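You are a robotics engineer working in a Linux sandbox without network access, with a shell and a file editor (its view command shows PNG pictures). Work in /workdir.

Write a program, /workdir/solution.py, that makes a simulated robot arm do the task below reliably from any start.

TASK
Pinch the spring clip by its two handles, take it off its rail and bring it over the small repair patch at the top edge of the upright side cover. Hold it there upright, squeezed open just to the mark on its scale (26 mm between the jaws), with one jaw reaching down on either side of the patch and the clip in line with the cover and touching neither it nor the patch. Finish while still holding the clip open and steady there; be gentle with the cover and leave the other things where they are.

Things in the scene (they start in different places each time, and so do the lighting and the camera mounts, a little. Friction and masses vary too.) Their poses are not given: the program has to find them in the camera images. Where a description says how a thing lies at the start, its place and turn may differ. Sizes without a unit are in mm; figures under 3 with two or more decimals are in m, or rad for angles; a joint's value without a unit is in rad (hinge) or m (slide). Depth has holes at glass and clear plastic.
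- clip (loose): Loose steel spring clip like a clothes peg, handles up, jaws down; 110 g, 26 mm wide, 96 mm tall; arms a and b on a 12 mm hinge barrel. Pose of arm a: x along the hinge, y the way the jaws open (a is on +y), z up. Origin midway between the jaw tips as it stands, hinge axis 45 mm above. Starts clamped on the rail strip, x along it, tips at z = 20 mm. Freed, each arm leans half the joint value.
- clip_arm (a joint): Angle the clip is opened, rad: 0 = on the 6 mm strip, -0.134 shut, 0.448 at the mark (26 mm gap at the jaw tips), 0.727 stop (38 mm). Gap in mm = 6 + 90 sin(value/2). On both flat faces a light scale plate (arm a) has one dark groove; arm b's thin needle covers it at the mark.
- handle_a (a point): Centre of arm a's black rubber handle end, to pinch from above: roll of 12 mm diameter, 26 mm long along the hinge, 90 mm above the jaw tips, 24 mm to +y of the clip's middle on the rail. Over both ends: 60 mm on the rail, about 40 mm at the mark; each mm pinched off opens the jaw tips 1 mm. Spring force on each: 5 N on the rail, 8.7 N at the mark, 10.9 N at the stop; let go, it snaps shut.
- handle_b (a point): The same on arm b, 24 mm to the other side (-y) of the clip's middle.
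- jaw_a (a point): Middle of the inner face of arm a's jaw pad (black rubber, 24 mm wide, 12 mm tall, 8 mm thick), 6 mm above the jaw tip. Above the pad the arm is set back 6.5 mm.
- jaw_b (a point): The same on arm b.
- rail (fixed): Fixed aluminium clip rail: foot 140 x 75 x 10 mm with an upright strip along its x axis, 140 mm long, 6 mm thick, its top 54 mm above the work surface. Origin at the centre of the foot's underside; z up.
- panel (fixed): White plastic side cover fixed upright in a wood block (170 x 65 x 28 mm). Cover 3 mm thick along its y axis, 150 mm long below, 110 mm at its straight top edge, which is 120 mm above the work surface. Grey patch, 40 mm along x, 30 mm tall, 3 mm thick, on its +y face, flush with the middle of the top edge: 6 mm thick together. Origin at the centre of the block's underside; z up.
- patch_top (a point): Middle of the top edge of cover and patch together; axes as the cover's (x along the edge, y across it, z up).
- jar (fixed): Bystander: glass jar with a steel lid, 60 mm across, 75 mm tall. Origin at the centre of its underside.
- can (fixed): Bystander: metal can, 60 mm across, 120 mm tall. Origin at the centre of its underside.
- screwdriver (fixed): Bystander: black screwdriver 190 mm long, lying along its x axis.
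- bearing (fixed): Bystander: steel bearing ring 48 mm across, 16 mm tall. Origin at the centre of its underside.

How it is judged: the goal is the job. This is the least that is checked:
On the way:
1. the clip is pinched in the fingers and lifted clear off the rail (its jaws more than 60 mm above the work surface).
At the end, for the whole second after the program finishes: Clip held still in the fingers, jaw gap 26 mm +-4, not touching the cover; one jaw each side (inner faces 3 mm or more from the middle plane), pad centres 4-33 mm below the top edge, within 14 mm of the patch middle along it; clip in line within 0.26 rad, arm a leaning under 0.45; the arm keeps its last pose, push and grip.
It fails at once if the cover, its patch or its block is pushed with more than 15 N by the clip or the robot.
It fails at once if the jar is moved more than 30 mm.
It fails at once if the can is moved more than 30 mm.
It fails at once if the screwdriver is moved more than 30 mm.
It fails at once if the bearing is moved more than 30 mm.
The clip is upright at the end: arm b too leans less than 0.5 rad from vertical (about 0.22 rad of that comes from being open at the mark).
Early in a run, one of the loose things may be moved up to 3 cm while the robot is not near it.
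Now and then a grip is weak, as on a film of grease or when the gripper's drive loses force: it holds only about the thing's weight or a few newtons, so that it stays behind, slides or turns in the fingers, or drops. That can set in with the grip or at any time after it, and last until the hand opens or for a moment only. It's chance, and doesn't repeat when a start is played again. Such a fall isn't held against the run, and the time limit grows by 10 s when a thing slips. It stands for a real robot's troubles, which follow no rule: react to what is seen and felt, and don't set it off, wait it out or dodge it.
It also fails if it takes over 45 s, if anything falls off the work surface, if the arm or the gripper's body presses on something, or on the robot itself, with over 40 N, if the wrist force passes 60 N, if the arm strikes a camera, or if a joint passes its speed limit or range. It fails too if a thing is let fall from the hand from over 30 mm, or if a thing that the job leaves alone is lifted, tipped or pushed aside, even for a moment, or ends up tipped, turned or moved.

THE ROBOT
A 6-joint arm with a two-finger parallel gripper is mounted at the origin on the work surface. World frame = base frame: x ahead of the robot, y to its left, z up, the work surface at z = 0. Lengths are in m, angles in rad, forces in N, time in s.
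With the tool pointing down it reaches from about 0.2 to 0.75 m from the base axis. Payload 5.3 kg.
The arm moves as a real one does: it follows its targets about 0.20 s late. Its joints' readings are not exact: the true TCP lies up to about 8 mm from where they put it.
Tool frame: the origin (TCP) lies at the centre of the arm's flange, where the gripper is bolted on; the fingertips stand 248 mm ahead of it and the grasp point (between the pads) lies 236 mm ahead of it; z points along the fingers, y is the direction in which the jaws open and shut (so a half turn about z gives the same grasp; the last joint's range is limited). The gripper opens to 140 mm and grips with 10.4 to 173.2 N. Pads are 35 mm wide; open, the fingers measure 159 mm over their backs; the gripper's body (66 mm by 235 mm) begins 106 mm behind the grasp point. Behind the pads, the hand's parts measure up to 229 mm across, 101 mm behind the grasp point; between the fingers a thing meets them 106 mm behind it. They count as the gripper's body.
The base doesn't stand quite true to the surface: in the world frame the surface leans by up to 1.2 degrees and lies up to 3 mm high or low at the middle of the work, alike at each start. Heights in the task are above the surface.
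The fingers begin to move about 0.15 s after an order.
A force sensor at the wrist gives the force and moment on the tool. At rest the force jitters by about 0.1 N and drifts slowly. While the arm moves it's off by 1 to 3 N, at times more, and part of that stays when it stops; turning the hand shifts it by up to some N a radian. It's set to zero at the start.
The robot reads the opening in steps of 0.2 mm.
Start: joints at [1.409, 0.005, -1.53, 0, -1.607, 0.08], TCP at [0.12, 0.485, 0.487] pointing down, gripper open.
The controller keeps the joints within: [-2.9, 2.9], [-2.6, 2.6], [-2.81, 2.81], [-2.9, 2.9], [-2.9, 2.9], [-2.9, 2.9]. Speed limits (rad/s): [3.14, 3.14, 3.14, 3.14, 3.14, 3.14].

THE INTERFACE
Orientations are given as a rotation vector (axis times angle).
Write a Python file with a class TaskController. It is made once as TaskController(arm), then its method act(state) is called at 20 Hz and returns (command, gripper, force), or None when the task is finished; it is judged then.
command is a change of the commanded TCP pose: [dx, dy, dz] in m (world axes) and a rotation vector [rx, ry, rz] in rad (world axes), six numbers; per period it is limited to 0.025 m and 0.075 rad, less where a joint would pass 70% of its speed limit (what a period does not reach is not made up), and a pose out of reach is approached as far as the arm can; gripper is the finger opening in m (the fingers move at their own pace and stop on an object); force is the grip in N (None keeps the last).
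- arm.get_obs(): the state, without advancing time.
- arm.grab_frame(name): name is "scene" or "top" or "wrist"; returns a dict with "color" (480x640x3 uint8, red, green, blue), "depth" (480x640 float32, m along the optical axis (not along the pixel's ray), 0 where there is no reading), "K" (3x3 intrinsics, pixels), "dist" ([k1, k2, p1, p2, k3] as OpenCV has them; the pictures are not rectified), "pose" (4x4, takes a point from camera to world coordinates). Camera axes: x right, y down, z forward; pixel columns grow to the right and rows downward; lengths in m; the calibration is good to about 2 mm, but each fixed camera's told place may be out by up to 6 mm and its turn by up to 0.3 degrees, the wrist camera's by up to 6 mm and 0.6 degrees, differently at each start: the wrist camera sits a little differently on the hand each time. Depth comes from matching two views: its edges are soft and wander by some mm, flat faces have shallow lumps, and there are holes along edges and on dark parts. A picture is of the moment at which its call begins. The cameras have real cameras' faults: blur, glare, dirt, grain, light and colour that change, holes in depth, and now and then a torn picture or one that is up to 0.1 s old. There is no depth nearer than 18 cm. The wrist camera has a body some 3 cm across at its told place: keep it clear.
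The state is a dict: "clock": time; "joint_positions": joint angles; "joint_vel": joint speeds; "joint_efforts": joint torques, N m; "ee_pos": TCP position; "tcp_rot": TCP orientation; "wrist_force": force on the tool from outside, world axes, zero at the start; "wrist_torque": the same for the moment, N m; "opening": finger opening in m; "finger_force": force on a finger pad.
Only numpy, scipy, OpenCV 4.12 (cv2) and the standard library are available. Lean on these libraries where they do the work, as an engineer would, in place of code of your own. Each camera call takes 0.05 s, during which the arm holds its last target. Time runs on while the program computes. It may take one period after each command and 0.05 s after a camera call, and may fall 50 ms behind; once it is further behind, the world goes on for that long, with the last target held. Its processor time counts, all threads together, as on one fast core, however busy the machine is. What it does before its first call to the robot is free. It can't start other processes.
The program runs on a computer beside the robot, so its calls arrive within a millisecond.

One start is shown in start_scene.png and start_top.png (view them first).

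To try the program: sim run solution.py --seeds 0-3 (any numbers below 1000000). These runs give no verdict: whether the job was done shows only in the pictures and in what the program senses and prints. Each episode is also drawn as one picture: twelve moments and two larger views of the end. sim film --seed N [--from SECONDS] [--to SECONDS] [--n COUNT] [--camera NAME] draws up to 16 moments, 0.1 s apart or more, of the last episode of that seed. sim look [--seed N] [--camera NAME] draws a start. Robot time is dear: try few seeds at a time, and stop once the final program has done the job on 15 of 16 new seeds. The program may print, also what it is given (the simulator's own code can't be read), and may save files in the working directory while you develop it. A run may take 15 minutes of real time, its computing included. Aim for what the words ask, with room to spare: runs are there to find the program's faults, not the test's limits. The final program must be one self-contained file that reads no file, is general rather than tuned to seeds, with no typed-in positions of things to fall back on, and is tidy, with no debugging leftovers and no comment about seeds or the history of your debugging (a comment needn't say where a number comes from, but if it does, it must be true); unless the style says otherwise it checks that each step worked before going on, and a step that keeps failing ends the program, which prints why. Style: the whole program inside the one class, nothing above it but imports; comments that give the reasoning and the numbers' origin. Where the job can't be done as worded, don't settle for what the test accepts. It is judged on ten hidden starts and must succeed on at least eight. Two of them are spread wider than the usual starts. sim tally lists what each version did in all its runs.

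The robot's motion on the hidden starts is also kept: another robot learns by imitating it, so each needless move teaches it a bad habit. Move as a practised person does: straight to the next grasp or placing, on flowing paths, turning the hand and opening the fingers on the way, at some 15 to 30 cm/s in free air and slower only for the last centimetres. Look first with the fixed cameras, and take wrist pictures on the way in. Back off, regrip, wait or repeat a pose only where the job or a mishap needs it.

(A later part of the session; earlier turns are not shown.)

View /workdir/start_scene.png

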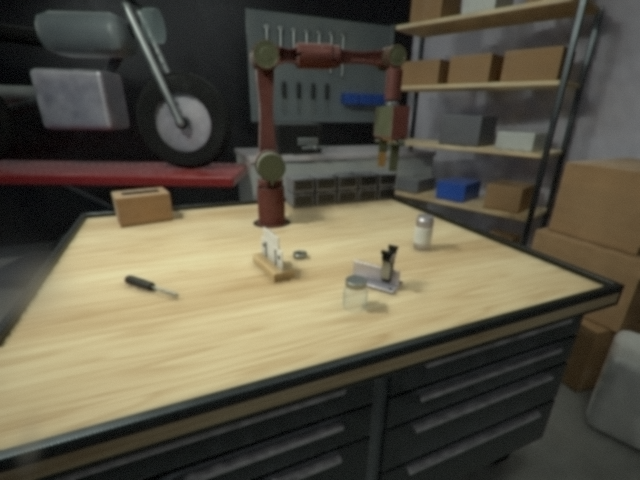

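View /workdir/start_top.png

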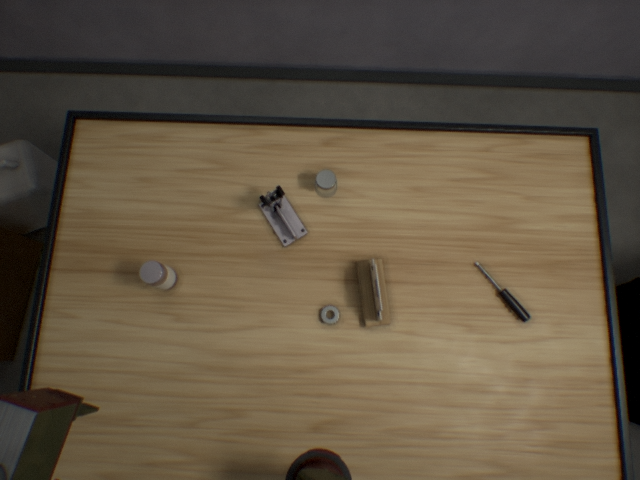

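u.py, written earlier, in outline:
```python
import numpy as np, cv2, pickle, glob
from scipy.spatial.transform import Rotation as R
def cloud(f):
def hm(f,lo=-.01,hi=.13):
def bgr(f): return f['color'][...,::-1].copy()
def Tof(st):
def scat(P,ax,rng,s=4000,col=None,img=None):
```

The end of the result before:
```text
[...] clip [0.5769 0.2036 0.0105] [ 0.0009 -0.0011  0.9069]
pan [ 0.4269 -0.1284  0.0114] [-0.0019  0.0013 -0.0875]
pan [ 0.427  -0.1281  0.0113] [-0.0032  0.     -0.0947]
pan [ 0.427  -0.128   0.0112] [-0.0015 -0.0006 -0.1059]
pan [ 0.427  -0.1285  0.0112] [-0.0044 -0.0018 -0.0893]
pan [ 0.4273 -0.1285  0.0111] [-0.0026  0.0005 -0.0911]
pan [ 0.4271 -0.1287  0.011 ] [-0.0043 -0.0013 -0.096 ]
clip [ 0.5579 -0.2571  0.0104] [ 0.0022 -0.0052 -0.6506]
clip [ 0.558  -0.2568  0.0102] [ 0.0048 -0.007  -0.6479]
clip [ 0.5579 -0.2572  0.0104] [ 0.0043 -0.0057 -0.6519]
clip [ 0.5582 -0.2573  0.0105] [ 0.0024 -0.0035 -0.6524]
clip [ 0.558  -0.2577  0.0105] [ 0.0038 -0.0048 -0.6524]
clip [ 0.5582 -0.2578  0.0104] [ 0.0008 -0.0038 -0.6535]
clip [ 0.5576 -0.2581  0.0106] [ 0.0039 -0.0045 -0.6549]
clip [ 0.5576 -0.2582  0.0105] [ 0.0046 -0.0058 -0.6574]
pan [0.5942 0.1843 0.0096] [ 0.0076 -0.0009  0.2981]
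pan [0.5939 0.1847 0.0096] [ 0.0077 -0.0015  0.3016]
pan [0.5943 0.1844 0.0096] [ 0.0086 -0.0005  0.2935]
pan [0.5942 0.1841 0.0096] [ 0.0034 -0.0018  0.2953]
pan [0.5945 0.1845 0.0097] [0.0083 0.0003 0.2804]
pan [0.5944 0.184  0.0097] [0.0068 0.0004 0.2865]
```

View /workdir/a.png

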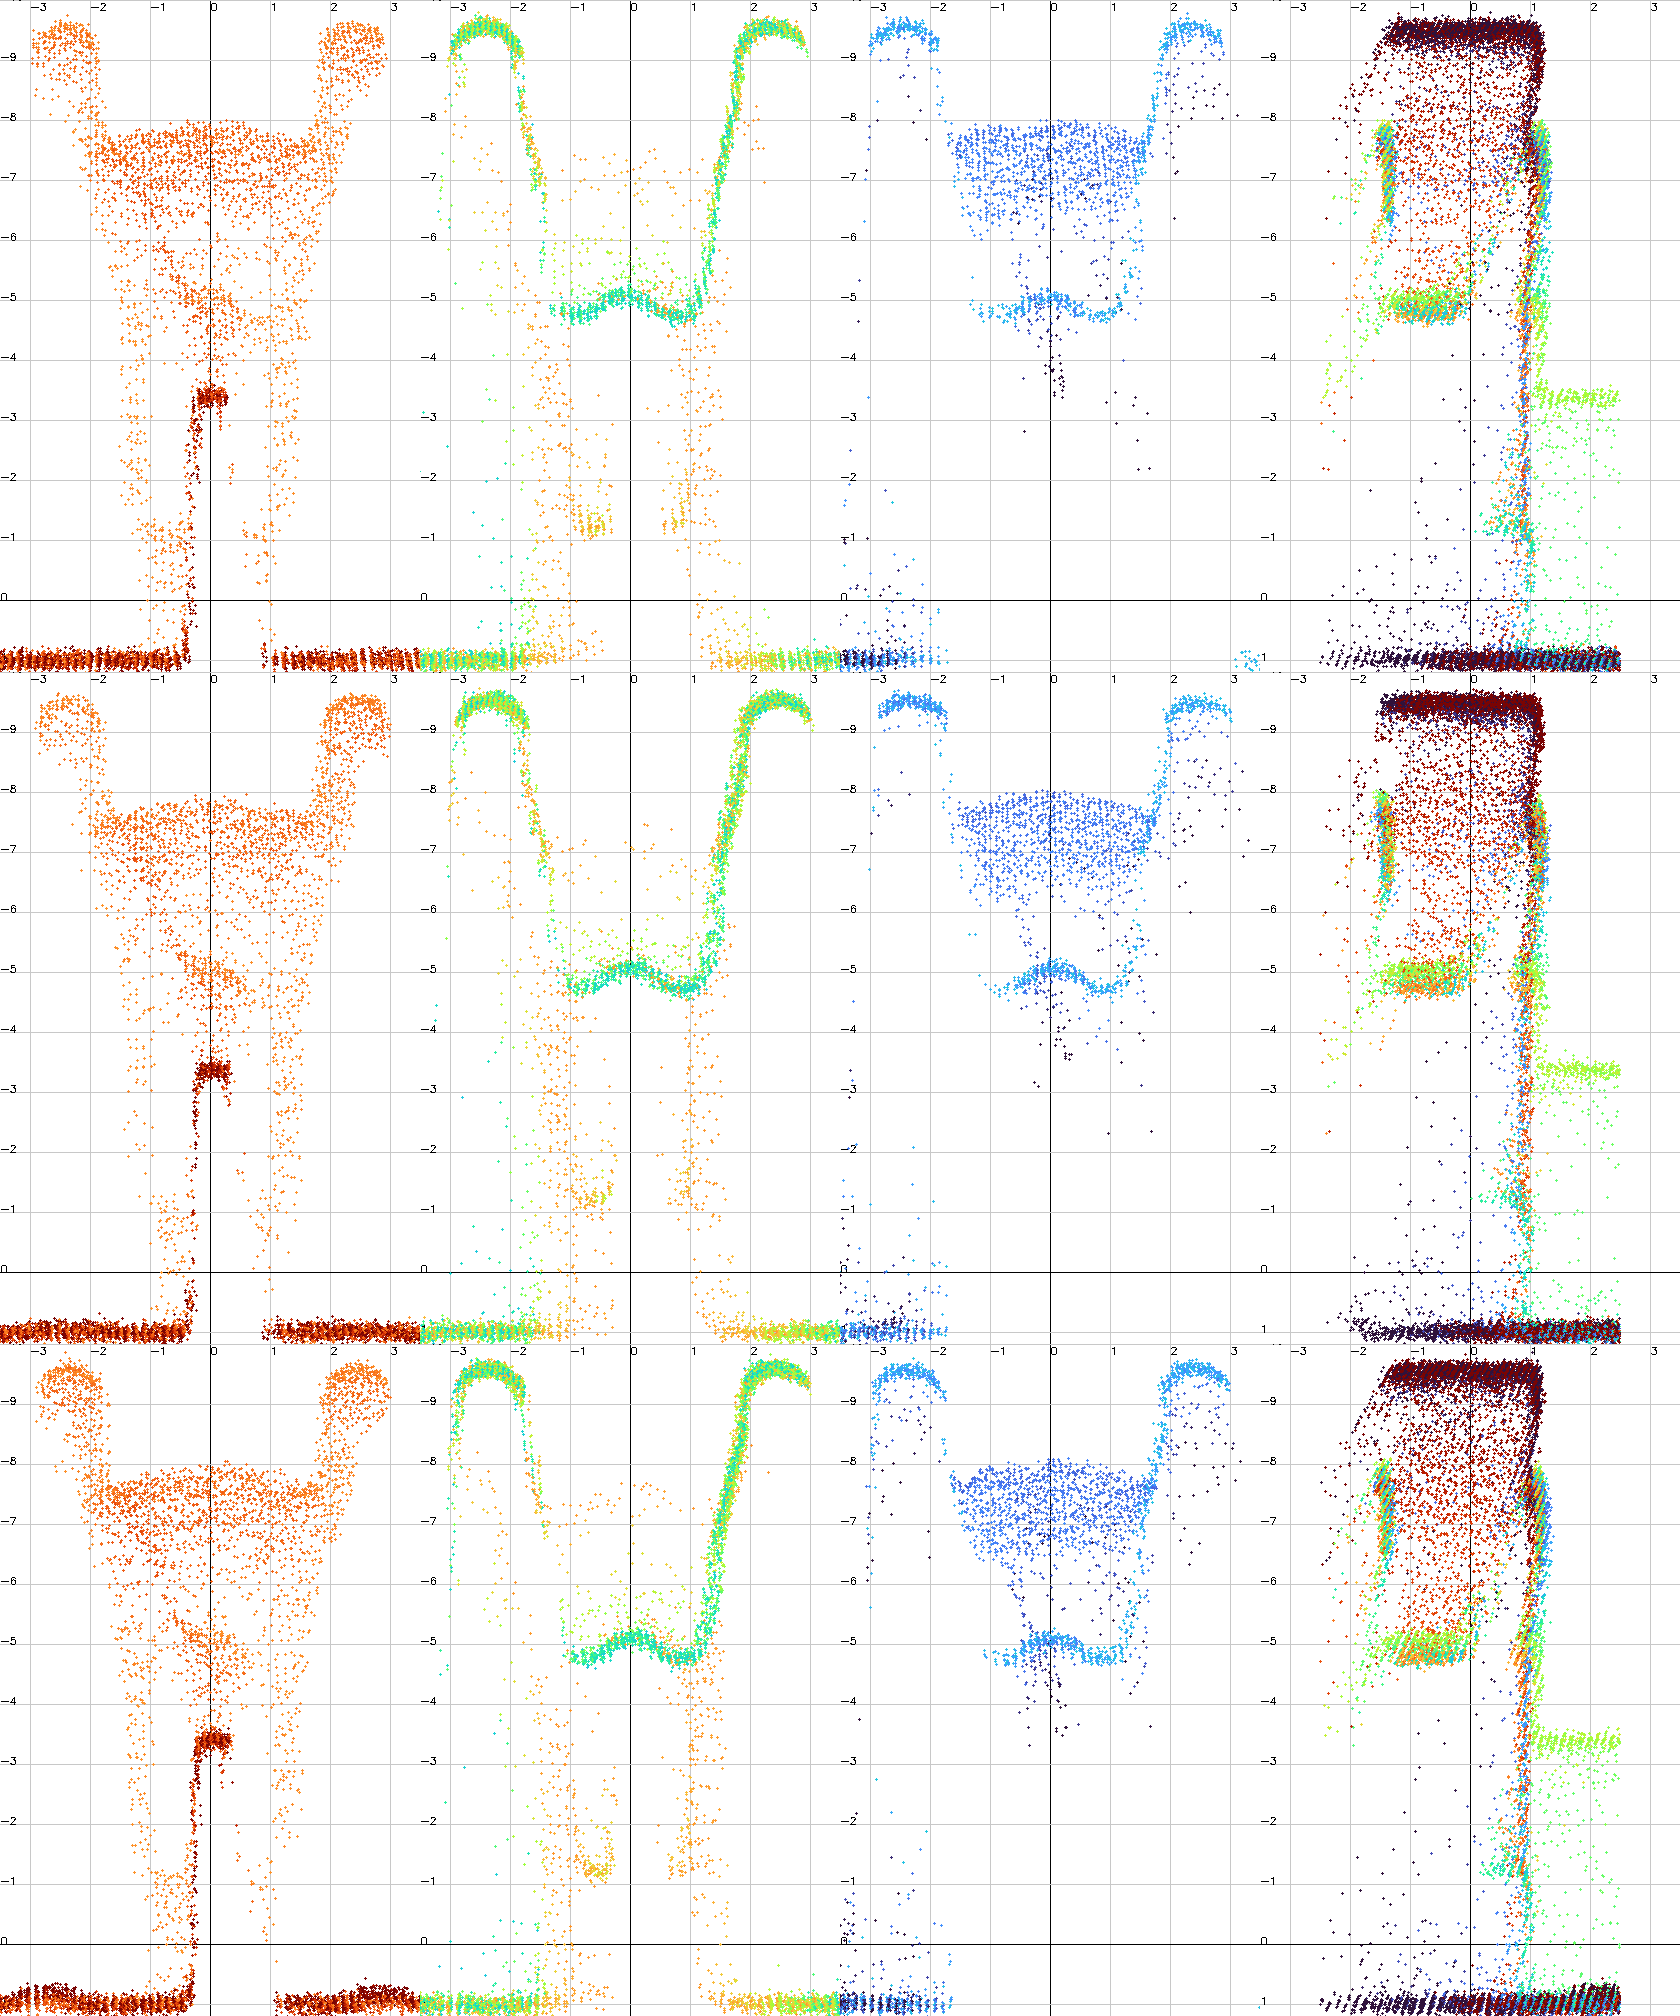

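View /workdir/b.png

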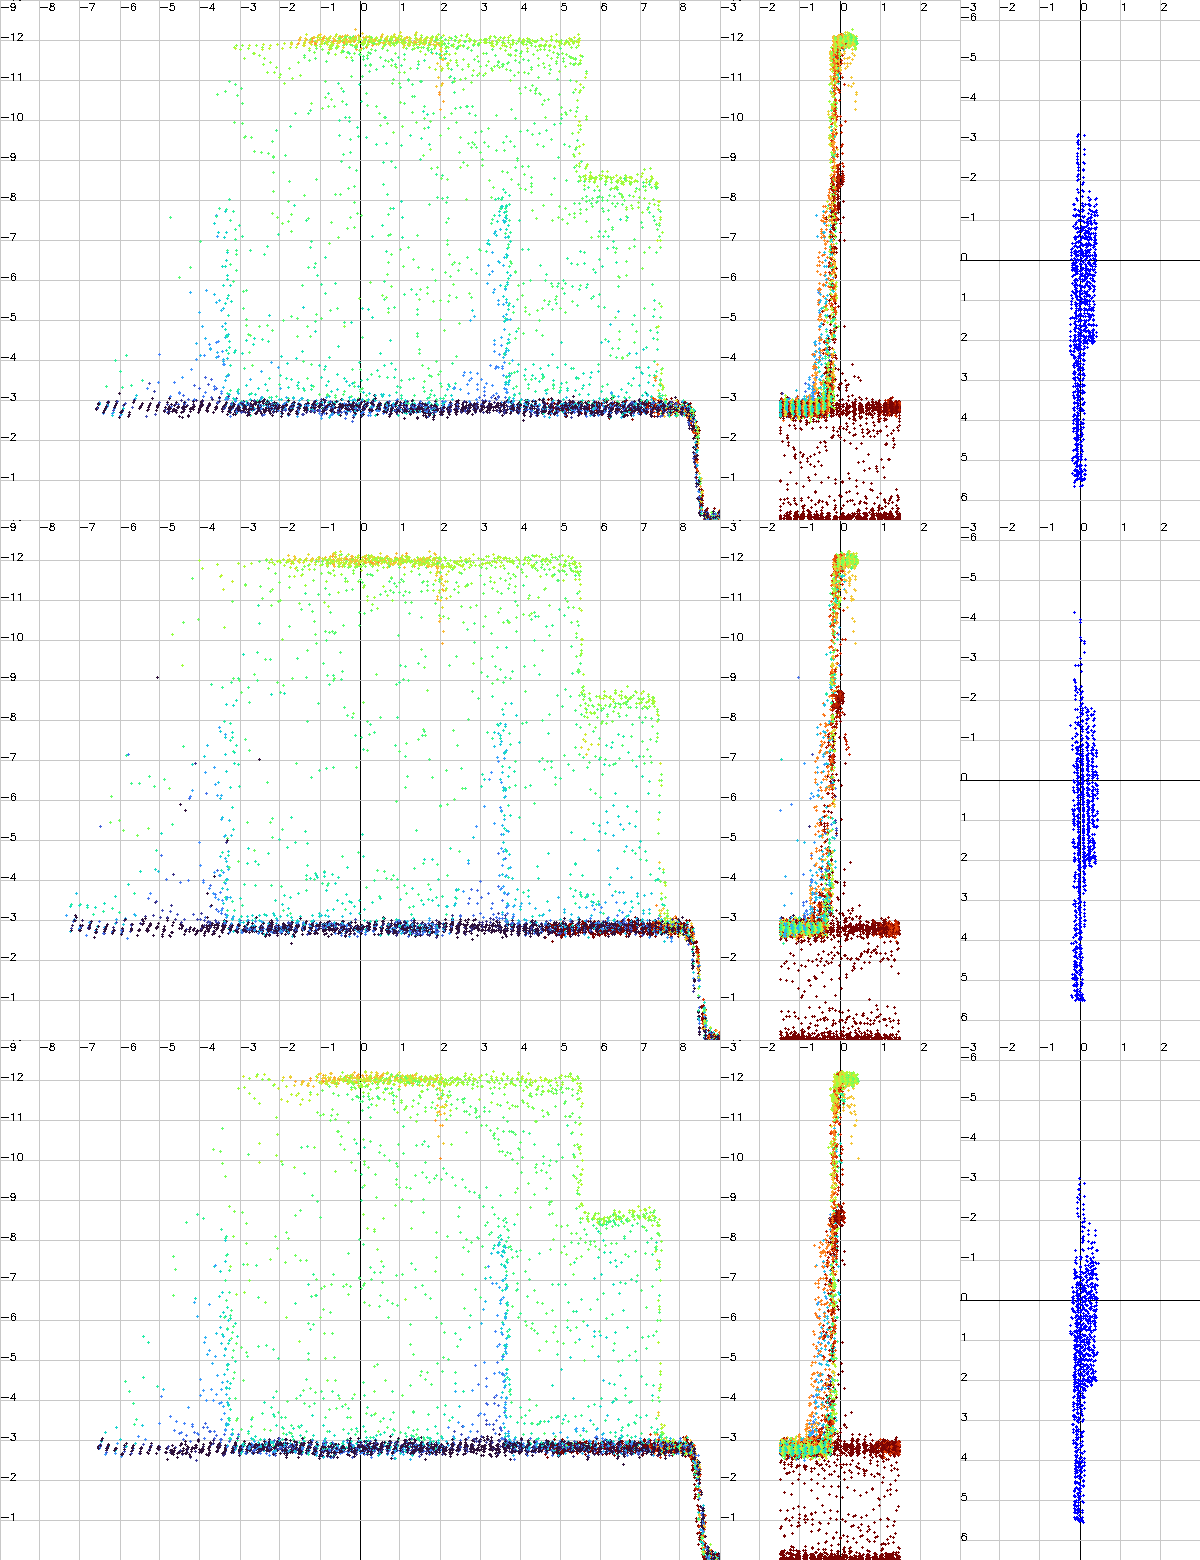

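```bash
cd /workdir; python3 -c "
from u import *
def cal(st,f):
    T=Tof(st);w=st['opening']
    P=(cloud(f)[f['depth']>0]-T[:3,3])@T[:3,:3]
    P=P[(abs(P[:,0])<.03)&(abs(P[:,1]+w/2)<.025)&(P[:,2]<.262)&(P[:,2]>.205)]
    k=(abs(P[:,0])<.008)&(P[:,2]<.235); y=np.median(P[k,1])
    m=(P[:,1]<y-.003)&(P[:,1]>y-.009)&(P[:,2]<.235)&(P[:,0]>.005); x=np.median(P[m,0])
    n=(abs(P[:,1]-y)<.001)&(abs(P[:,0]-x+.0175)<.013)
    return np.array([x-.0175,y+w/2,np.percentile(P[n,2],97)-.248,np.percentile(P[n,2],99)-.248,np.percentile(P[abs(P[:,1]-y)<.001,0],2)+.0175])*1000,k.sum(),m.sum(),n.sum()
for p in sorted(glob.glob('data/p0*')):
    st,fr=pickle.load(open(p,'rb')); print([cal(st,f) for f in fr['wrist']])
for p in sorted(glob.glob('data/p1*')):
    log,tr=pickle.load(open(p,'rb'))
    for t,st,f in log[1::2]:
        c=[c for s,c in tr if s['clock']<=st['clock']][-1]
        print(t,cal(st,f),None if c is None else (st['ee_pos']-c)*1000)
"
```

```text
[(array([-0.9789,  0.7521, -9.5524, -8.0915,  3.5515]), np.int64(306), np.int64(99), np.int64(522)), (array([-0.9095,  0.531 , -9.4387, -8.3514,  3.1359]), np.int64(301), np.int64(99), np.int64(531))]
[(array([-4.639 ,  2.1442, -6.3444, -4.3119, -0.555 ]), np.int64(290), np.int64(105), np.int64(552)), (array([-4.5617,  2.1277, -6.7155, -5.4817, -0.328 ]), np.int64(287), np.int64(110), np.int64(538))]
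[(array([-3.2026, -2.8613, -9.5649, -7.0405,  0.9341]), np.int64(296), np.int64(67), np.int64(506)), (array([-3.4089, -3.0528, -9.2996, -7.8554,  0.9854]), np.int64(295), np.int64(105), np.int64(500))]
[(array([-4.4144,  1.9157, -9.2511, -8.5755, -0.8847]), np.int64(272), np.int64(116), np.int64(495)), (array([-4.4586,  2.2392, -9.6633, -7.8821, -0.1061]), np.int64(276), np.int64(125), np.int64(481))]
[(array([-0.5653,  1.0273, -3.8536, -2.8887,  3.473 ]), np.int64(298), np.int64(88), np.int64(567)), (array([-0.3737,  0.8185, -3.7203, -2.5634,  3.5674]), np.int64(298), np.int64(113), np.int64(588))]
[(array([ 3.982 ,  2.2783, -4.1987, -2.2385,  8.147 ]), np.int64(234), np.int64(74), np.int64(495)), (array([ 4.044 ,  2.1732, -4.5611, -3.2634,  7.8782]), np.int64(221), np.int64(109), np.int64(501))]
start (array([-4.6099,  2.216 , -6.3304, -4.7909, -0.4047]), np.int64(295), np.int64(103), np.int64(542)) None
clip (array([-4.9329,  2.134 , -6.3421, -4.8223, -0.6349]), np.int64(218), np.int64(109), np.int64(413)) [0.0182 0.2447 0.4719]
clip (array([-4.8383,  2.09  , -7.3917, -6.2123, -0.3074]), np.int64(218), np.int64(109), np.int64(411)) [0.3741 0.0165 0.2545]
clip (array([-4.7958,  2.2033, -7.15  , -5.7103, -0.3962]), np.int64(225), np.int64(71), np.int64(410)) [-0.087  -0.0861  1.7465]
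clip (array([-4.955 ,  2.1346, -6.5237, -4.357 , -0.8006]), np.int64(226), np.int64(99), np.int64(423)) [ 0.0771 -0.119   1.0407]
pan (array([-4.8929,  2.2284, -8.0145, -6.5025, -0.5569]), np.int64(127), np.int64(107), np.int64(235)) [ 0.1794 -0.3     0.3385]
pan (array([-4.5256,  2.1586, -7.6356, -2.2736, -1.2305]), np.int64(126), np.int64(106), np.int64(242)) [0.2895 0.0957 0.6615]
pan (array([-4.8381,  2.1196, -8.2691, -5.6572, -1.2479]), np.int64(130), np.int64(106), np.int64(236)) [-0.2712 -0.161   2.3984]
start (array([-3.1656, -2.9134, -8.5585, -7.5955,  0.3902]), np.int64(212), np.int64(108), np.int64(445)) None
clip (array([-3.1432, -2.9366, -8.4654, -7.5533,  1.3341]), np.int64(239), np.int64(109), np.int64(418)) [-0.0548  0.1792  0.5443]
clip (array([-3.1391, -2.7493, -9.231 , -7.8885,  1.3959]), np.int64(218), np.int64(100), np.int64(406)) [ 0.068  -0.0031  1.1175]
clip (array([-3.1805, -2.7915, -9.4406, -8.3621,  1.5109]), np.int64(212), np.int64(104), np.int64(363)) [0.0882 0.0137 1.0114]
clip (array([-3.2394, -2.8553, -9.3838, -6.7459,  2.1681]), np.int64(236), np.int64(77), np.int64(382)) [0.1093 0.0089 0.991 ]
pan (array([-3.2151, -3.0647, -8.1521, -6.9371,  0.8172]), np.int64(146), np.int64(102), np.int64(262)) [0.2155 0.2797 0.4282]
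pan (array([-3.287 , -2.9183, -8.5342, -6.6183,  0.4138]), np.int64(146), np.int64(103), np.int64(255)) [-0.0815  0.0773  1.1007]
pan (array([-3.1497, -3.0058, -8.2403, -6.8901,  0.2287]), np.int64(139), np.int64(93), np.int64(252)) [-0.6126  0.1694  2.7194]
start (array([-4.4437,  2.2488, -9.9933, -8.3642, -0.0574]), np.int64(277), np.int64(117), np.int64(465)) None
clip (array([ -4.1996,   2.4306, -10.9222,  -9.7262,  -0.1827]), np.int64(205), np.int64(93), np.int64(367)) [0.0545 0.2769 0.4198]
clip (array([ -4.4462,   2.3365, -10.414 ,  -8.7772,  -0.8743]), np.int64(212), np.int64(113), np.int64(386)) [ 0.5952 -0.3535 -1.2939]
clip (array([ -4.3628,   2.4168, -10.4136,  -9.0681,  -0.269 ]), np.int64(208), np.int64(116), np.int64(383)) [-0.5962  0.1314  4.2736]
clip (array([-4.6463,  2.4272, -8.422 , -6.8661, -0.8516]), np.int64(303), np.int64(108), np.int64(410)) [ 0.0385 -0.1324  0.9713]
pan (array([ -4.3302,   2.5323, -12.7103, -10.7184,  -0.234 ]), np.int64(122), np.int64(89), np.int64(207)) [ 0.0529 -0.1799  0.4264]
pan (array([ -4.2079,   2.3378, -10.463 ,  -8.9699,  -0.6251]), np.int64(121), np.int64(111), np.int64(215)) [0.3144 0.1886 0.6417]
pan (array([ -4.2177,   2.5089, -11.5172, -10.2864,  -0.2184]), np.int64(125), np.int64(105), np.int64(216)) [-0.1492  0.0117  1.6989]
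```

```bash
cd /workdir; sed -n '1,/def run/p' probe1.py > probe2.py; cat >> probe2.py <<'E'
        s.p=s.st['ee_pos'].copy(); s.R=R.from_rotvec(s.st['tcp_rot'])
        for _ in range(3): s.snap('start')
        yield from s.go([.15,.42,.03],1.3,.085)
        f0=s.st['wrist_force'][2]
        for i in range(200):
            s.p[2]-=.0004
            yield np.array([0,0,-.0004,0,0,0]),.085,20
            if s.st['wrist_force'][2]-f0>2.0: break
        print(s.st['ee_pos'],s.st['wrist_force'])
        up=s.st['ee_pos'][2]-s.p[2]
        yield np.array([0,0,up,0,0,0]),.085,20
        for i in range(10): yield np.zeros(6),.085,20
        print(s.st['ee_pos'],s.st['wrist_force'])
        for _ in range(3): s.snap('touch')
        pickle.dump((s.log,s.tr),open('/workdir/data/p2_%d.pkl'%(os.getpid()),'wb'))
E
sim run probe2.py --seeds 0,4; python3 -c "
from u import *
for p in sorted(glob.glob('data/p2*')):
  log,tr=pickle.load(open(p,'rb'))
  for t,st,f in log:
    T=Tof(st);w=st['opening']
    A=P=(cloud(f)[f['depth']>0]-T[:3,3])@T[:3,:3]
    P=P[(abs(P[:,0])<.03)&(abs(P[:,1]+w/2)<.025)&(P[:,2]<.262)&(P[:,2]>.205)]
    k=(abs(P[:,0])<.008)&(P[:,2]<.23); y=np.median(P[k,1])
    n=(abs(P[:,1]-y)<.001)&(abs(P[:,0])<.013)
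    print(t,st['ee_pos'],np.percentile(P[n,2],97),np.median(A[(abs(A[:,0]-.03)<.02)&(abs(A[:,1])<.03),2]))
"
```

```text
seed 0: ran (5.4 s)
  peaks (forces smoothed over 0.04 s; joint_speed as a share of its limit): {'wrist_N': 9.55, 'joint_speed': 0.16}
  printed:
    [0.14998213 0.42004289 0.2567702 ] [-0.06690554 -0.37724622  2.11440527]
    [0.14999392 0.42006317 0.2567011 ] [-0.58816394 -2.11296074  9.25565551]
seed 4: ran (5.45 s)
  peaks (forces smoothed over 0.04 s; joint_speed as a share of its limit): {'wrist_N': 12.54, 'joint_speed': 0.16}
  printed:
    [0.14999787 0.42004392 0.25668817] [-0.16135586 -2.11933207  9.60161528]
    [0.15000978 0.42006301 0.25671916] [-0.32844805 -2.33924975 12.42342946]
seed 0 drawn, picture: /workdir/pics/film_11_0.png
seed 4 drawn, picture: /workdir/pics/film_11_4.png
2 run
start [0.1197 0.4854 0.486 ] 0.2388228522617437 0.4739541153932542
start [0.1197 0.4854 0.486 ] 0.23799835531841448 0.4738492015726138
start [0.1197 0.4854 0.486 ] 0.2387268662805355 0.4739278342309389
touch [0.15   0.4201 0.2567] 0.24398361514322744 0.24485946246092158
touch [0.15   0.4201 0.2567] 0.24388464021260248 0.24493142770349222
touch [0.15   0.42   0.2567] 0.2445486776053341 0.24480220577739054
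start [0.1197 0.4855 0.486 ] 0.2440349575605068 0.4788440417589672
start [0.1197 0.4854 0.486 ] 0.2436634987583458 0.4790038233272813
start [0.1197 0.4854 0.486 ] 0.24435593099382172 0.47864841391492857
touch [0.15   0.4201 0.2567] 0.24996633106764254 0.25068570855938527
touch [0.15   0.42   0.2567] 0.24961987685300105 0.25068346924379
touch [0.15   0.4201 0.2567] 0.25001640391783947 0.2506660691999819
```

```bash
cd /workdir; cat > solution.py <<'E'
import cv2
import numpy as np
from scipy.optimize import least_squares
from scipy.spatial.transform import Rotation


class TaskController:
    PERIOD = 0.05
    LAG = 0.20
    SPEED = 0.25
    GRIP_DEPTH = 0.233
    MARK = 0.448
    GRIP_FORCE = 30.0
    WIDE = 0.095
    UP = np.array([0.0, 0.0, 1.0])

    def __init__(self, arm):
        cv2.setNumThreads(1)
        self.arm = arm
        self.flange_to_hand = self._pose([0, 0, self.GRIP_DEPTH], [np.pi, 0, 0])
        self.rail_model = np.vstack([
            self._box([140, 75, 10], [0, 0, 5]), self._box([140, 6, 44], [0, 0, 32]),
            self._surround(140, 75)])
        self.cover_models = {side: np.vstack([
            self._box([170, 65, 28], [0, 0, 14]), self._box([150, 3, 57], [0, 0, 56.5]),
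            self._box([110, 3, 35], [0, 0, 102.5]), self._box([40, 3, 30], [0, 3 * side, 105]),
            self._surround(170, 65)]) for side in (1, -1)}
        self.clamped_model = self._clip_model(0.0)
        self.open_model = self._clip_model(self.MARK)
        handle = self._arm_point(24, 90, self.MARK)
        self.pinch = 2 * handle[1] / 1000 + 0.012
        self.jaws = np.array([0, 0, self._arm_point(3, 6, self.MARK)[2] - handle[2]]) / 1000
        self.velocity = np.zeros(3)
        self.spin = np.zeros(3)
        self.width = 0.14
        self.mount_errors = []
        self.patch_votes = 0
        self.last_look = -1.0
        self.steps = self._job()

    def act(self, state):
        self.state = state
        return next(self.steps, None)

    # ------------------------------------------------------------------ the job

    def _job(self):
        self.command = self._hand()
        self.command_time = self.state["clock"]
        if not self._survey():
            print("Stopped: the rail with its clip and the cover were not found.")
            return
        if not (yield from self._pick()):
            print("pick failed")
            return
        if not (yield from self._place()):
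            print("place failed")
            return
        print("done")

    def _pick(self):
        self.width = self.WIDE
        self.clip_fits = []
        goal = self._grasp_planner()
        for left in self._approach(goal, self.UP, 0.08):
            if left < 0.25 and self._due(left):
                self._look_at_clip()
            yield self._order()
        while self.width > self.pinch:
            self.width = max(self.pinch, self.width - (0.006 if self.width > 0.072 else 0.003))
            self._steer(np.zeros(3), np.zeros(3))
            yield self._order()
        for _ in range(7):
            yield self._order()
        self.held = np.eye(4)
        self.held_fits = []
        top = self.command[2, 3] + 0.045
        while self.command[2, 3] < top:
            self._steer(0.14 * self.UP, np.zeros(3))
            if self._due(0):
                self._look_at_held(self._wrist_points())
            yield self._order()
        return True

    def _place(self):
        self.cover_fits = []
        goal = self._place_planner()
        for left in self._approach(goal, self.UP, 0.075):
            if self._due(left):
                view = self._wrist_points()
                self._look_at_held(view)
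                if left < 0.25:
                    self._look_at_cover(view)
            yield self._order()
        return True

    def _grasp_planner(self):
        def options():
            across = self.clip[:3, 1]
            if abs(across @ self.rail[:3, 1]) > 0.99:
                across = np.copysign(1, across @ self.rail[:3, 1]) * self.rail[:3, 1]
            poses = []
            for sign in (1, -1):
                x = np.cross(sign * across, self.UP)
                x /= np.linalg.norm(x)
                pose = self.clip.copy()
                pose[:3, :3] = np.c_[x, sign * across, np.cross(x, sign * across)]
                poses.append(pose)
            return poses
        choice = np.argmin([abs(self._twist(pose)) for pose in options()])
        return lambda: options()[choice]

    def _place_planner(self):
        def option(turn):
            side = 1 if self.patch_votes >= 0 else -1
            target = self._apply(self.cover, np.array([0, 0.0015 * side, 0.120 - 0.016]))
            lean = Rotation.from_matrix(self.held[:3, :3]).as_rotvec()
            lean *= max(0.0, 1 - 0.04 / (np.linalg.norm(lean) + 1e-9))
            pose = self._pose([0, 0, 0], [0, 0, self._yaw(self.cover) + turn]) @ self._pose([0, 0, 0], -lean)
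            pose[:3, 3] = target - pose[:3, :3] @ self._apply(self.held, self.jaws)
            return pose
        now = self.state["joint_positions"][5]
        twists = [self._twist(option(turn)) for turn in (0, np.pi)]
        choice = np.argmin([abs(t - now) + 10 * (abs(t) > 2.5) for t in twists])
        return lambda: option(choice * np.pi)

    def _twist(self, pose):
        azimuth = np.arctan2(pose[1, 3], pose[0, 3])
        heading = np.arctan2(pose[1, 0] - pose[0, 1], pose[0, 0] + pose[1, 1])
        return (azimuth - heading + np.pi) % (2 * np.pi) - np.pi

    # ------------------------------------------------------------------- motion

    def _hand(self, state=None):
        state = state or self.state
        return self._pose(state["ee_pos"], state["tcp_rot"]) @ self.flange_to_hand

    def _steer(self, velocity, spin):
        dt = np.clip(self.state["clock"] - self.command_time, self.PERIOD, 2 * self.PERIOD)
        self.velocity += self._limit(velocity - self.velocity, 0.7 * dt)
        self.spin += self._limit(spin - self.spin, 3.0 * dt)
        turn = self._limit(self.spin * dt, 0.07)
        before = self.command @ np.linalg.inv(self.flange_to_hand)
        self.command = self.command.copy()
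        self.command[:3, 3] += self._limit(self.velocity * dt, 0.024)
        self.command[:3, :3] = Rotation.from_rotvec(turn).as_matrix() @ self.command[:3, :3]
        after = self.command @ np.linalg.inv(self.flange_to_hand)
        self.change = np.r_[after[:3, 3] - before[:3, 3], turn]

    def _order(self):
        change, self.change = getattr(self, "change", np.zeros(6)), np.zeros(6)
        self.command_time = self.state["clock"]
        return change, self.width, self.GRIP_FORCE

    def _approach(self, goal, axis, clearance):
        while True:
            pose = goal()
            error = pose[:3, 3] - self.command[:3, 3]
            turn = self._turn(self.command, pose)
            angle = np.linalg.norm(turn)
            aside = np.linalg.norm(error - (error @ axis) * axis)
            hover = np.clip(3 * (aside + 0.04 * angle - 0.001), 0, clearance)
            way = error + hover * axis
            left = np.linalg.norm(way) + hover
            way += 3 * max(way @ axis, 0) * axis
            speed = min(self.SPEED, 0.025 + 1.2 * left, 6 * left)
            rate = min(4.0, 1.2 * self.SPEED / max(aside - 0.03, 0.01))
            self._steer(self._limit(8 * way, speed), self._limit(rate * turn, 1.2))
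            yield left
            if left < 0.001 and np.linalg.norm(self._hand()[:3, 3] - pose[:3, 3]) < 0.002:
                self.velocity[:] = self.spin[:] = 0
                return

    def _due(self, left):
        return self.state["clock"] - self.last_look > (0.12 if left < 0.12 else 0.27)

    # --------------------------------------------------------------- perception

    def _survey(self):
        frame = self.arm.grab_frame("wrist")
        self.mount = np.linalg.inv(self._hand()) @ frame["pose"]
        self._calibrate(self._apply(self.mount, self._camera_points(frame)))
        frame = self.arm.grab_frame("top")
        points = self._apply(frame["pose"], self._camera_points(frame))
        reach = np.hypot(points[:, 0], points[:, 1])
        points = points[(reach > 0.17) & (reach < 0.9) & (abs(points[:, 2] - 0.055) < 0.085)]
        level = points[::20]
        self.table = least_squares(lambda c: level[:, :2] @ c[:2] + c[2] - level[:, 2], np.zeros(3),
                                   loss="soft_l1", f_scale=0.002).x
        heights = self._height_map(points)
        self.cover = self._match(heights, [(170, 65, 28)], 0.06)
        if self.cover is None:
            return False
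        rest = points[~self._inside(points, self.cover, [0.09, 0.04, 0.2])]
        self.rail = self._match(self._height_map(rest), [(140, 75, 10), (140, 10, 30)], 0.08)
        if self.rail is None:
            return False
        high = rest[self._inside(rest, self.rail, [0.085, 0.04, 0.13]) & (self._height(rest) > 0.07)]
        along = np.median(self._apply(np.linalg.inv(self.rail), high)[:, 0])
        self.clip = self.rail @ self._pose([along, 0, 0.110], [0, 0, 0])
        return True

    def _height(self, points):
        return points[..., 2] - points[..., :2] @ self.table[:2] - self.table[2]

    def _cells(self, points):
        return tuple(np.clip(np.round((points[:, :2] + [0.1, 0.9]) / 0.005), 0, [200, 360]).astype(int).T)

    def _height_map(self, points):
        heights = np.full((201, 361), -1, np.float32)
        np.maximum.at(heights, self._cells(points), self._height(points))
        return np.maximum(np.where(heights < -0.5, cv2.dilate(heights, np.ones((3, 3))), heights), 0)

    def _match(self, heights, slabs, peak):
        half = 20
        u, v = np.mgrid[-half:half + 1, -half:half + 1] * 5.0
        image = np.pad(np.minimum(heights * 1000, 30), half)
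        tall = cv2.dilate(heights, np.ones((25, 25))) > peak
        best = (0.0, None)
        for yaw in np.arange(-90, 90, 6) * np.pi / 180:
            x, y = u * np.cos(yaw) + v * np.sin(yaw), v * np.cos(yaw) - u * np.sin(yaw)
            shape = np.float32(np.max([h * ((abs(x) < a / 2) & (abs(y) < b / 2)) for a, b, h in slabs], 0))
            window = np.float32((abs(x) < slabs[0][0] / 2 + 10) & (abs(y) < slabs[0][1] / 2 + 10))
            misfit = (cv2.matchTemplate(image ** 2, window, cv2.TM_CCORR)
                      - 2 * cv2.matchTemplate(image, shape, cv2.TM_CCORR))
            score = -misfit / (shape ** 2).sum() * tall
            cell = np.unravel_index(score.argmax(), score.shape)
            if score[cell] > best[0]:
                place = np.array(cell) * 0.005 - [0.1, 0.9]
                best = (score[cell], self._pose([*place, place @ self.table[:2] + self.table[2]], [0, 0, yaw]))
        self.score = best[0]
        return best[1]

    @staticmethod
    def _camera_points(frame):
        depth = frame["depth"]
        rows, columns = np.nonzero(depth > 0)
        K = frame["K"]
        if np.any(frame["dist"]):
            rays = cv2.undistortPoints(np.float32(np.c_[columns, rows])[:, None], K, np.array(frame["dist"]))[:, 0]
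            x, y = rays.T
        else:
            x, y = (columns - K[0, 2]) / K[0, 0], (rows - K[1, 2]) / K[1, 1]
        z = depth[rows, columns]
        return np.c_[x * z, y * z, z]

    def _calibrate(self, points):
        half = self.state["opening"] / 2
        x, y, z = points[self._inside(points, self._pose([0, half, 0], [0, 0, 0]), [0.03, 0.022, 0.028])].T
        face = (abs(x) < 0.008) & (z > 0.003)
        if face.sum() < 50:
            return
        side = np.median(y[face])
        edge = (abs(y - side - 0.006) < 0.003) & (z > 0) & (x > 0.005)
        pad = (abs(y - side) < 0.001) & (abs(x) < 0.013)
        if edge.sum() > 20 and pad.sum() > 100:
            self.mount_errors.append([np.median(x[edge]) - 0.016, side - half,
                                      np.percentile(z[pad], 3) - (self.GRIP_DEPTH - 0.2415)])

    def _wrist_points(self):
        self.last_look = self.state["clock"]
        frame = self.arm.grab_frame("wrist")
        points = self._apply(self.mount, self._camera_points(frame))
        if self.state["opening"] > 0.09 and abs(self.state["opening"] - self.width) < 0.001 \
                and self._height(self._hand()[:3, 3]) > 0.16:
            self._calibrate(points)
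        error = np.median(self.mount_errors, 0) if self.mount_errors else np.zeros(3)
        points -= error
        fingers = (abs(points[:, 1]) > self.state["opening"] / 2 - 0.002) & (points[:, 2] > -0.022) \
            & (abs(points[:, 1]) < self.state["opening"] / 2 + 0.03) & (abs(points[:, 0]) < 0.035)
        return points[~fingers], self.mount[:3, 3] - error, frame["pose"] @ np.linalg.inv(self.mount)

    def _look_at_clip(self):
        points, eye, hand = self._wrist_points()
        points = points[self._inside(points, np.linalg.inv(hand) @ self.rail, [0.12, 0.07, 0.15])]
        points, eye = self._apply(hand, points), self._apply(hand, eye)
        local = self._apply(np.linalg.inv(self.rail), points)
        low = (local[:, 2] < 0.062) & self._inside(points, self.rail, [0.09, 0.055, 0.1]) \
            & ~self._inside(points, self.clip, [0.022, 0.022, 0.1])
        rail, share = self._fit(points[low], eye, self.rail_model, self.rail)
        if share > 0.6:
            self.rail = rail
        local = self._apply(np.linalg.inv(self.rail), points)
        upper = (local[:, 2] > 0.06) & (abs(local[:, 0]) < 0.09) & (abs(local[:, 1]) < 0.045)
        if upper.sum() < 100:
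            return
        start = self.rail @ self._pose([np.median(local[upper, 0]), 0, 0.110], [0, 0, 0])
        clip, share = self._fit(points[upper], eye, self.clamped_model, start)
        if share > 0.6:
            self.clip_fits.append(clip)
            self.clip = self._median(self.clip_fits[-3:])

    def _look_at_held(self, view):
        points, eye, hand = view
        points = points[self._inside(points, self.held @ self._pose([0, 0, -0.045], [0, 0, 0]), [0.035, 0.04, 0.06])]
        world = self._apply(hand, points)
        clear = (self._height(world) > 0.016) & ~self._inside(world, self.rail, [0.075, 0.006, 0.058]) \
            & ~self._inside(world, self.cover, [0.08, 0.007, 0.125])
        held, share = self._fit(points[clear], eye, self.open_model, self.held,
                                anchor=np.eye(4), stiffness=[10, 1000, 100, 3, 1, 30])
        if share > 0.6:
            self.held_fits.append(held)
            self.held = self._median(self.held_fits[-3:])

    def _look_at_cover(self, view):
        points, eye, hand = view
        points = points[self._inside(points, np.linalg.inv(hand) @ self.cover, [0.105, 0.052, 0.135])]
        model = self.open_model
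        near = self._inside(points, self.held, [0.03, 0.035, 0.105])
        near[near] = self._distances(self._apply(np.linalg.inv(self.held), points[near]), model) < 0.004
        points, eye = self._apply(hand, points[~near]), self._apply(hand, eye)
        upper = self._height(points) > 0.07
        sample = np.vstack([self._thin(points[upper], 200), self._thin(points[~upper], 300)])
        cover, share = self._fit(sample, eye, self.cover_models[1 if self.patch_votes >= 0 else -1], self.cover)
        if share > 0.6 and upper.sum() > 30:
            self.cover_fits.append(cover)
            self.cover = self._median(self.cover_fits[-3:])
            top = self._apply(np.linalg.inv(cover), points)
            top = top[(abs(top[:, 0]) < 0.02) & (abs(top[:, 2] - 0.11) < 0.012) & (abs(abs(top[:, 1]) - 0.0045) < 0.002)]
            self.patch_votes += np.sign(top[:, 1]).sum()

    def _fit(self, points, eye, model, start, anchor=None, stiffness=0.0):
        if len(points) < 40:
            return start, 0.0
        to_model = np.linalg.inv(start)
        points = self._apply(to_model, self._thin(points, 500))
        facing = ((self._apply(to_model, eye) - model[:, 3]) * model[:, 2]).sum(1) > -0.005
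        model = model[facing]
        offset = np.zeros(6)
        if anchor is not None:
            shift = np.linalg.inv(anchor) @ start
            offset = np.r_[shift[:3, 3], Rotation.from_matrix(shift[:3, :3]).as_rotvec()]
        last = {}

        def residuals(x, scale):
            moved = (points - x[:3]) @ cv2.Rodrigues(x[3:])[0]
            gaps = self._gaps(moved, model)
            size = np.linalg.norm(gaps, axis=1) + 1e-9
            soft = np.sqrt(np.log1p((size / scale) ** 2))
            last.update(moved=moved, size=size, slope=gaps / (soft * (scale ** 2 + size ** 2))[:, None])
            return np.r_[soft, np.multiply(stiffness, x + offset)]

        def jacobian(x, scale):
            slope = last["slope"]
            return np.vstack([np.c_[-slope @ cv2.Rodrigues(x[3:])[0].T, np.cross(slope, last["moved"])],
                              np.eye(6) * stiffness])

        x = np.zeros(6)
        for scale in (0.006, 0.0015):
            x = least_squares(residuals, x, jacobian, args=(scale,), x_scale=[0.01] * 3 + [0.2] * 3,
                              ftol=1e-3, max_nfev=10).x
        residuals(x, scale)
        return start @ self._pose(x[:3], x[3:]), np.mean(last["size"] < 0.002)

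    @staticmethod
    def _gaps(points, model):
        axes = model[:, :3]
        local = points @ axes.reshape(-1, 3).T - np.einsum("fij,fj->fi", axes, model[:, 3]).ravel()
        half = model[:, 4].ravel()
        gaps = (local - np.clip(local, -half, half)).reshape(len(points), len(model), 3)
        nearest = np.einsum("nfi,nfi->nf", gaps, gaps).argmin(1)
        return np.einsum("ni,nij->nj", gaps[np.arange(len(points)), nearest], axes[nearest])

    def _distances(self, points, model):
        return np.linalg.norm(self._gaps(points, model), axis=1)

    # ------------------------------------------------------------------- shapes

    @staticmethod
    def _box(size, centre, roll=0.0):
        axes = Rotation.from_euler("x", roll).as_matrix().T
        faces = []
        for k in range(3):
            half = np.roll(size, -k - 1) / 2000
            for sign in (1, -1):
                turned = sign * np.roll(axes, -k - 1, 0)
                faces.append([*turned, np.divide(centre, 1000) + half[2] * turned[2], half * [1, 1, 0]])
        return np.array(faces)

    def _surround(self, length, width):
        return np.array([self._box(size, np.multiply(centre, sign))[4] for sign in (1, -1) for size, centre in (
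            ([40, width + 80, 0], [length / 2 + 20, 0, 0]), ([length, 40, 0], [0, width / 2 + 20, 0]))])

    def _roll(self, centre):
        facets = [self._box([26, 5, 12], centre, k * np.pi / 4)[4:] for k in range(4)]
        return np.vstack([*facets, self._box([26, 10, 10], centre)[:2]])

    @staticmethod
    def _arm_point(y, z, angle):
        return Rotation.from_euler("x", angle / 2).apply([0, y, z - 45])

    def _clip_model(self, angle):
        hinge = np.array([0, 0, -self._arm_point(24, 90, angle)[2]])
        parts = [self._roll(hinge)]
        for sign in (1, -1):
            def at(y, z):
                return hinge + self._arm_point(y, z, angle) * [1, sign, 1]
            lean = sign * angle / 2
            parts += [self._roll(at(24, 90)),
                      self._box([24, 8, 12], at(7, 6), lean),
                      self._box([22, 5, 45], at(12, 24), lean)[:4],
                      self._box([22, 5, 42], at(17, 66), lean - sign * 0.2)[:4],
                      self._box([22, 7, 6], at(8, 45), lean),
                      self._box([1, 36, 15], hinge + [13 * sign, 0, 26])[:2]]
        return np.vstack(parts)

    # ----------------------------------------------------------------- geometry

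    @staticmethod
    def _pose(position, rotvec):
        pose = np.eye(4)
        pose[:3, :3] = cv2.Rodrigues(np.array(rotvec, float))[0]
        pose[:3, 3] = position
        return pose

    @staticmethod
    def _apply(pose, points):
        return points @ pose[:3, :3].T + pose[:3, 3]

    @staticmethod
    def _inside(points, pose, half):
        local = abs((points - pose[:3, 3]) @ pose[:3, :3])
        return (local[:, 0] < half[0]) & (local[:, 1] < half[1]) & (local[:, 2] < half[2])

    @staticmethod
    def _turn(start, end):
        return Rotation.from_matrix(end[:3, :3] @ start[:3, :3].T).as_rotvec()

    @staticmethod
    def _yaw(pose):
        return np.arctan2(pose[1, 0], pose[0, 0])

    @staticmethod
    def _limit(vector, size):
        return vector * min(1.0, size / (np.linalg.norm(vector) + 1e-12))

    @staticmethod
    def _thin(points, count):
        return points[np.linspace(0, len(points) - 1, min(count, len(points))).astype(int)]

    def _median(self, poses):
        pose = self._pose(np.median([p[:3, 3] for p in poses], 0),
                          np.median([self._turn(poses[-1], p) for p in poses], 0))
        pose[:3, :3] = pose[:3, :3] @ poses[-1][:3, :3]
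        return pose
E
cat > devtail.py <<'E'

import time, pickle, os
_Base = TaskController
class _Arm:
    def __init__(s, arm, owner): s.a=arm; s.o=owner
    def get_obs(s): return s.a.get_obs()
    def grab_frame(s, n):
        f=s.a.grab_frame(n); s.o.frames.append((n,s.o.state,f)); return f
class TaskController(_Base):
    def __init__(s, arm):
        s.frames=[]; s.tr=[]; s.fits=[]
        super().__init__(_Arm(arm,s))
    def _fit(s, points, eye, model, start, *a, **k):
        t=time.process_time(); r=super()._fit(points,eye,model,start,*a,**k)
        name='rail' if model is s.rail_model else 'held' if model is s.open_model else 'clip' if model is s.clamped_model else 'cover' if any(model is m for m in s.cover_models.values()) else 'loose'
        s.fits.append((s.state['clock'],name,len(points),r[0],r[1],time.process_time()-t)); return r
    def inject(s, st, out): return out
    def act(s, st):
        t=time.process_time(); out=s.inject(st, super().act(st))
        s.tr.append((st,s.command.copy(),s.width,time.process_time()-t))
        if out is None or (st['clock']>44 and not hasattr(s,'saved')):
            s.saved=1
            if out is None:
                for n in ('wrist','scene'): s.arm.grab_frame(n)
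            name='/workdir/data/r_%d_%d.pkl'%(len(os.listdir('/workdir/data')),os.getpid()); print('LOG',name)
            pickle.dump(dict(frames=s.frames,tr=s.tr,fits=s.fits,attr={k:v for k,v in vars(s).items() if isinstance(v,(np.ndarray,float,int))},mount_errors=s.mount_errors),open(name,'wb'))
        return out
E
cat > t3.py <<'E'
from u import *
from solution import TaskController
import time
class A:
    def grab_frame(s,n): return fr[n][0]
for p in sorted(glob.glob('data/p0*')):
    st,fr=pickle.load(open(p,'rb'))
    c=TaskController(A());c.state=st;t=time.process_time();print(c._survey(),time.process_time()-t,c.score,c.cover[:3,3],c._yaw(c.cover),c.rail[:3,3],c._yaw(c.rail),c.clip[:3,3],np.array(c.mount_errors)*1000)
print(c.pinch,c.jaws)
E
OMP_NUM_THREADS=1 python3 t3.py
```

```text
True 0.5266014939999999 0.40316856 [ 0.54   -0.165   0.0049] -0.41887902047863906 [0.185  0.585  0.0043] 1.2566370614359172 [0.1727 0.547  0.1143] [[ 0.536  -0.7293  2.9004]]
True 0.5096355770000003 0.32313827 [0.56   0.23   0.0055] -0.5235987755982988 [ 0.53   -0.14    0.0058] -0.5235987755982988 [ 0.5968 -0.1785  0.1158] [[-3.1454 -2.1442  0.037 ]]
True 0.48142080399999987 0.3996425 [ 0.425  -0.12    0.0019] -0.10471975511965977 [0.2   0.71  0.007] -1.4660765716752369 [0.2034 0.678  0.117 ] [[-1.6902  2.8693  2.9643]]
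True 0.525399014 0.38298693 [0.595 0.19  0.005] 0.3141592653589793 [ 0.52   -0.22    0.0053] -0.7330382858376184 [ 0.5801 -0.2741  0.1153] [[-2.8989 -1.9732  2.4142]]
True 0.39677018799999964 0.37991163 [0.61   0.095  0.0007] -0.41887902047863906 [-0.02    0.585   0.0054] -0.9424777960769379 [-0.0321  0.6016  0.1154] [[ 0.9043 -1.0025 -2.6608]]
True 0.3919455240000005 0.4493222 [ 0.53   -0.235  -0.0047] -0.5235987755982988 [ 0.26   0.74  -0.003] 0.10471975511965977 [0.2038 0.7341 0.107 ] [[ 5.5266 -2.2522 -2.6786]]
0.03880897175079279 [ 0.      0.     -0.0866]
```

```bash
cd /workdir; python3 - <<'E'
s=open('solution.py').read()
s=s.replace('''        frame = self.arm.grab_frame("top")
        points = self._apply(frame["pose"], self._camera_points(frame))
        reach = np.hypot(points[:, 0], points[:, 1])
        points = points[(reach > 0.17) & (reach < 0.9) & (abs(points[:, 2] - 0.055) < 0.085)]
        level = points[::20]
''','''        points = self._overview("top")
        level = points[::20]
''')
s=s.replace('''    def _height(self, points):''','''    def _overview(self, camera):
        frame = self.arm.grab_frame(camera)
        points = self._apply(frame["pose"], self._camera_points(frame))
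        valid = frame["depth"] > 0
        robot = np.zeros(valid.shape, np.uint8)
        robot[valid] = points[:, 2] > 0.16
        clear = cv2.dilate(robot, np.ones((11, 11)))[valid] == 0
        reach = np.hypot(points[:, 0], points[:, 1])
        return points[clear & (reach > 0.17) & (reach < 0.9) & (points[:, 2] > -0.03)]

    def _height(self, points):''')
s=s.replace("tall = cv2.dilate(heights, np.ones((25, 25))) > peak","tall = cv2.boxFilter(np.float32(heights > peak), -1, (29, 29), normalize=False) > 10")
s=s.replace("28)], 0.06)","28)], 0.05)").replace("30)], 0.08)","30)], 0.07)")
open('solution.py','w').write(s)
E
OMP_NUM_THREADS=1 python3 t3.py; cat solution.py devtail.py > dev.py
```

```text
True 0.4093206010000001 0.32730016 [ 0.54   -0.165   0.0049] -0.41887902047863906 [0.5    0.505  0.0023] 1.361356816555577 [nan nan nan] [[ 0.536  -0.7293  2.9004]]
True 0.3903077549999998 0.3455957 [0.56   0.23   0.0055] -0.5235987755982988 [ 0.525  -0.135   0.0058] -0.5235987755982988 [ 0.5958 -0.1759  0.1158] [[-3.1454 -2.1442  0.037 ]]
True 0.3354165579999999 0.37779674 [ 0.425  -0.12    0.0019] -0.10471975511965977 [ 0.7   -0.065 -0.   ] 0.0 [nan nan nan] [[-1.6902  2.8693  2.9643]]
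True 0.369795683 0.38972497 [0.595 0.19  0.005] 0.3141592653589793 [ 0.515  -0.215   0.0053] -0.7330382858376184 [ 0.5772 -0.271   0.1153] [[-2.8989 -1.9732  2.4142]]
True 0.3395060700000001 0.35411614 [0.61   0.095  0.0007] -0.41887902047863906 [0.685  0.03   0.0001] 1.2566370614359172 [nan nan nan] [[ 0.9043 -1.0025 -2.6608]]
True 0.3209461119999997 0.34945595 [ 0.53   -0.235  -0.0047] -0.5235987755982988 [ 0.375   0.045  -0.0037] 0.0 [nan nan nan] [[ 5.5266 -2.2522 -2.6786]]
0.03880897175079279 [ 0.      0.     -0.0866]
numpy/_core/fromnumeric.py:3860: RuntimeWarning: Mean of empty slice.
  return _methods._mean(a, axis=axis, dtype=dtype,
numpy/_core/_methods.py:144: RuntimeWarning: invalid value encountered in scalar divide
  ret = ret.dtype.type(ret / rcount)
```

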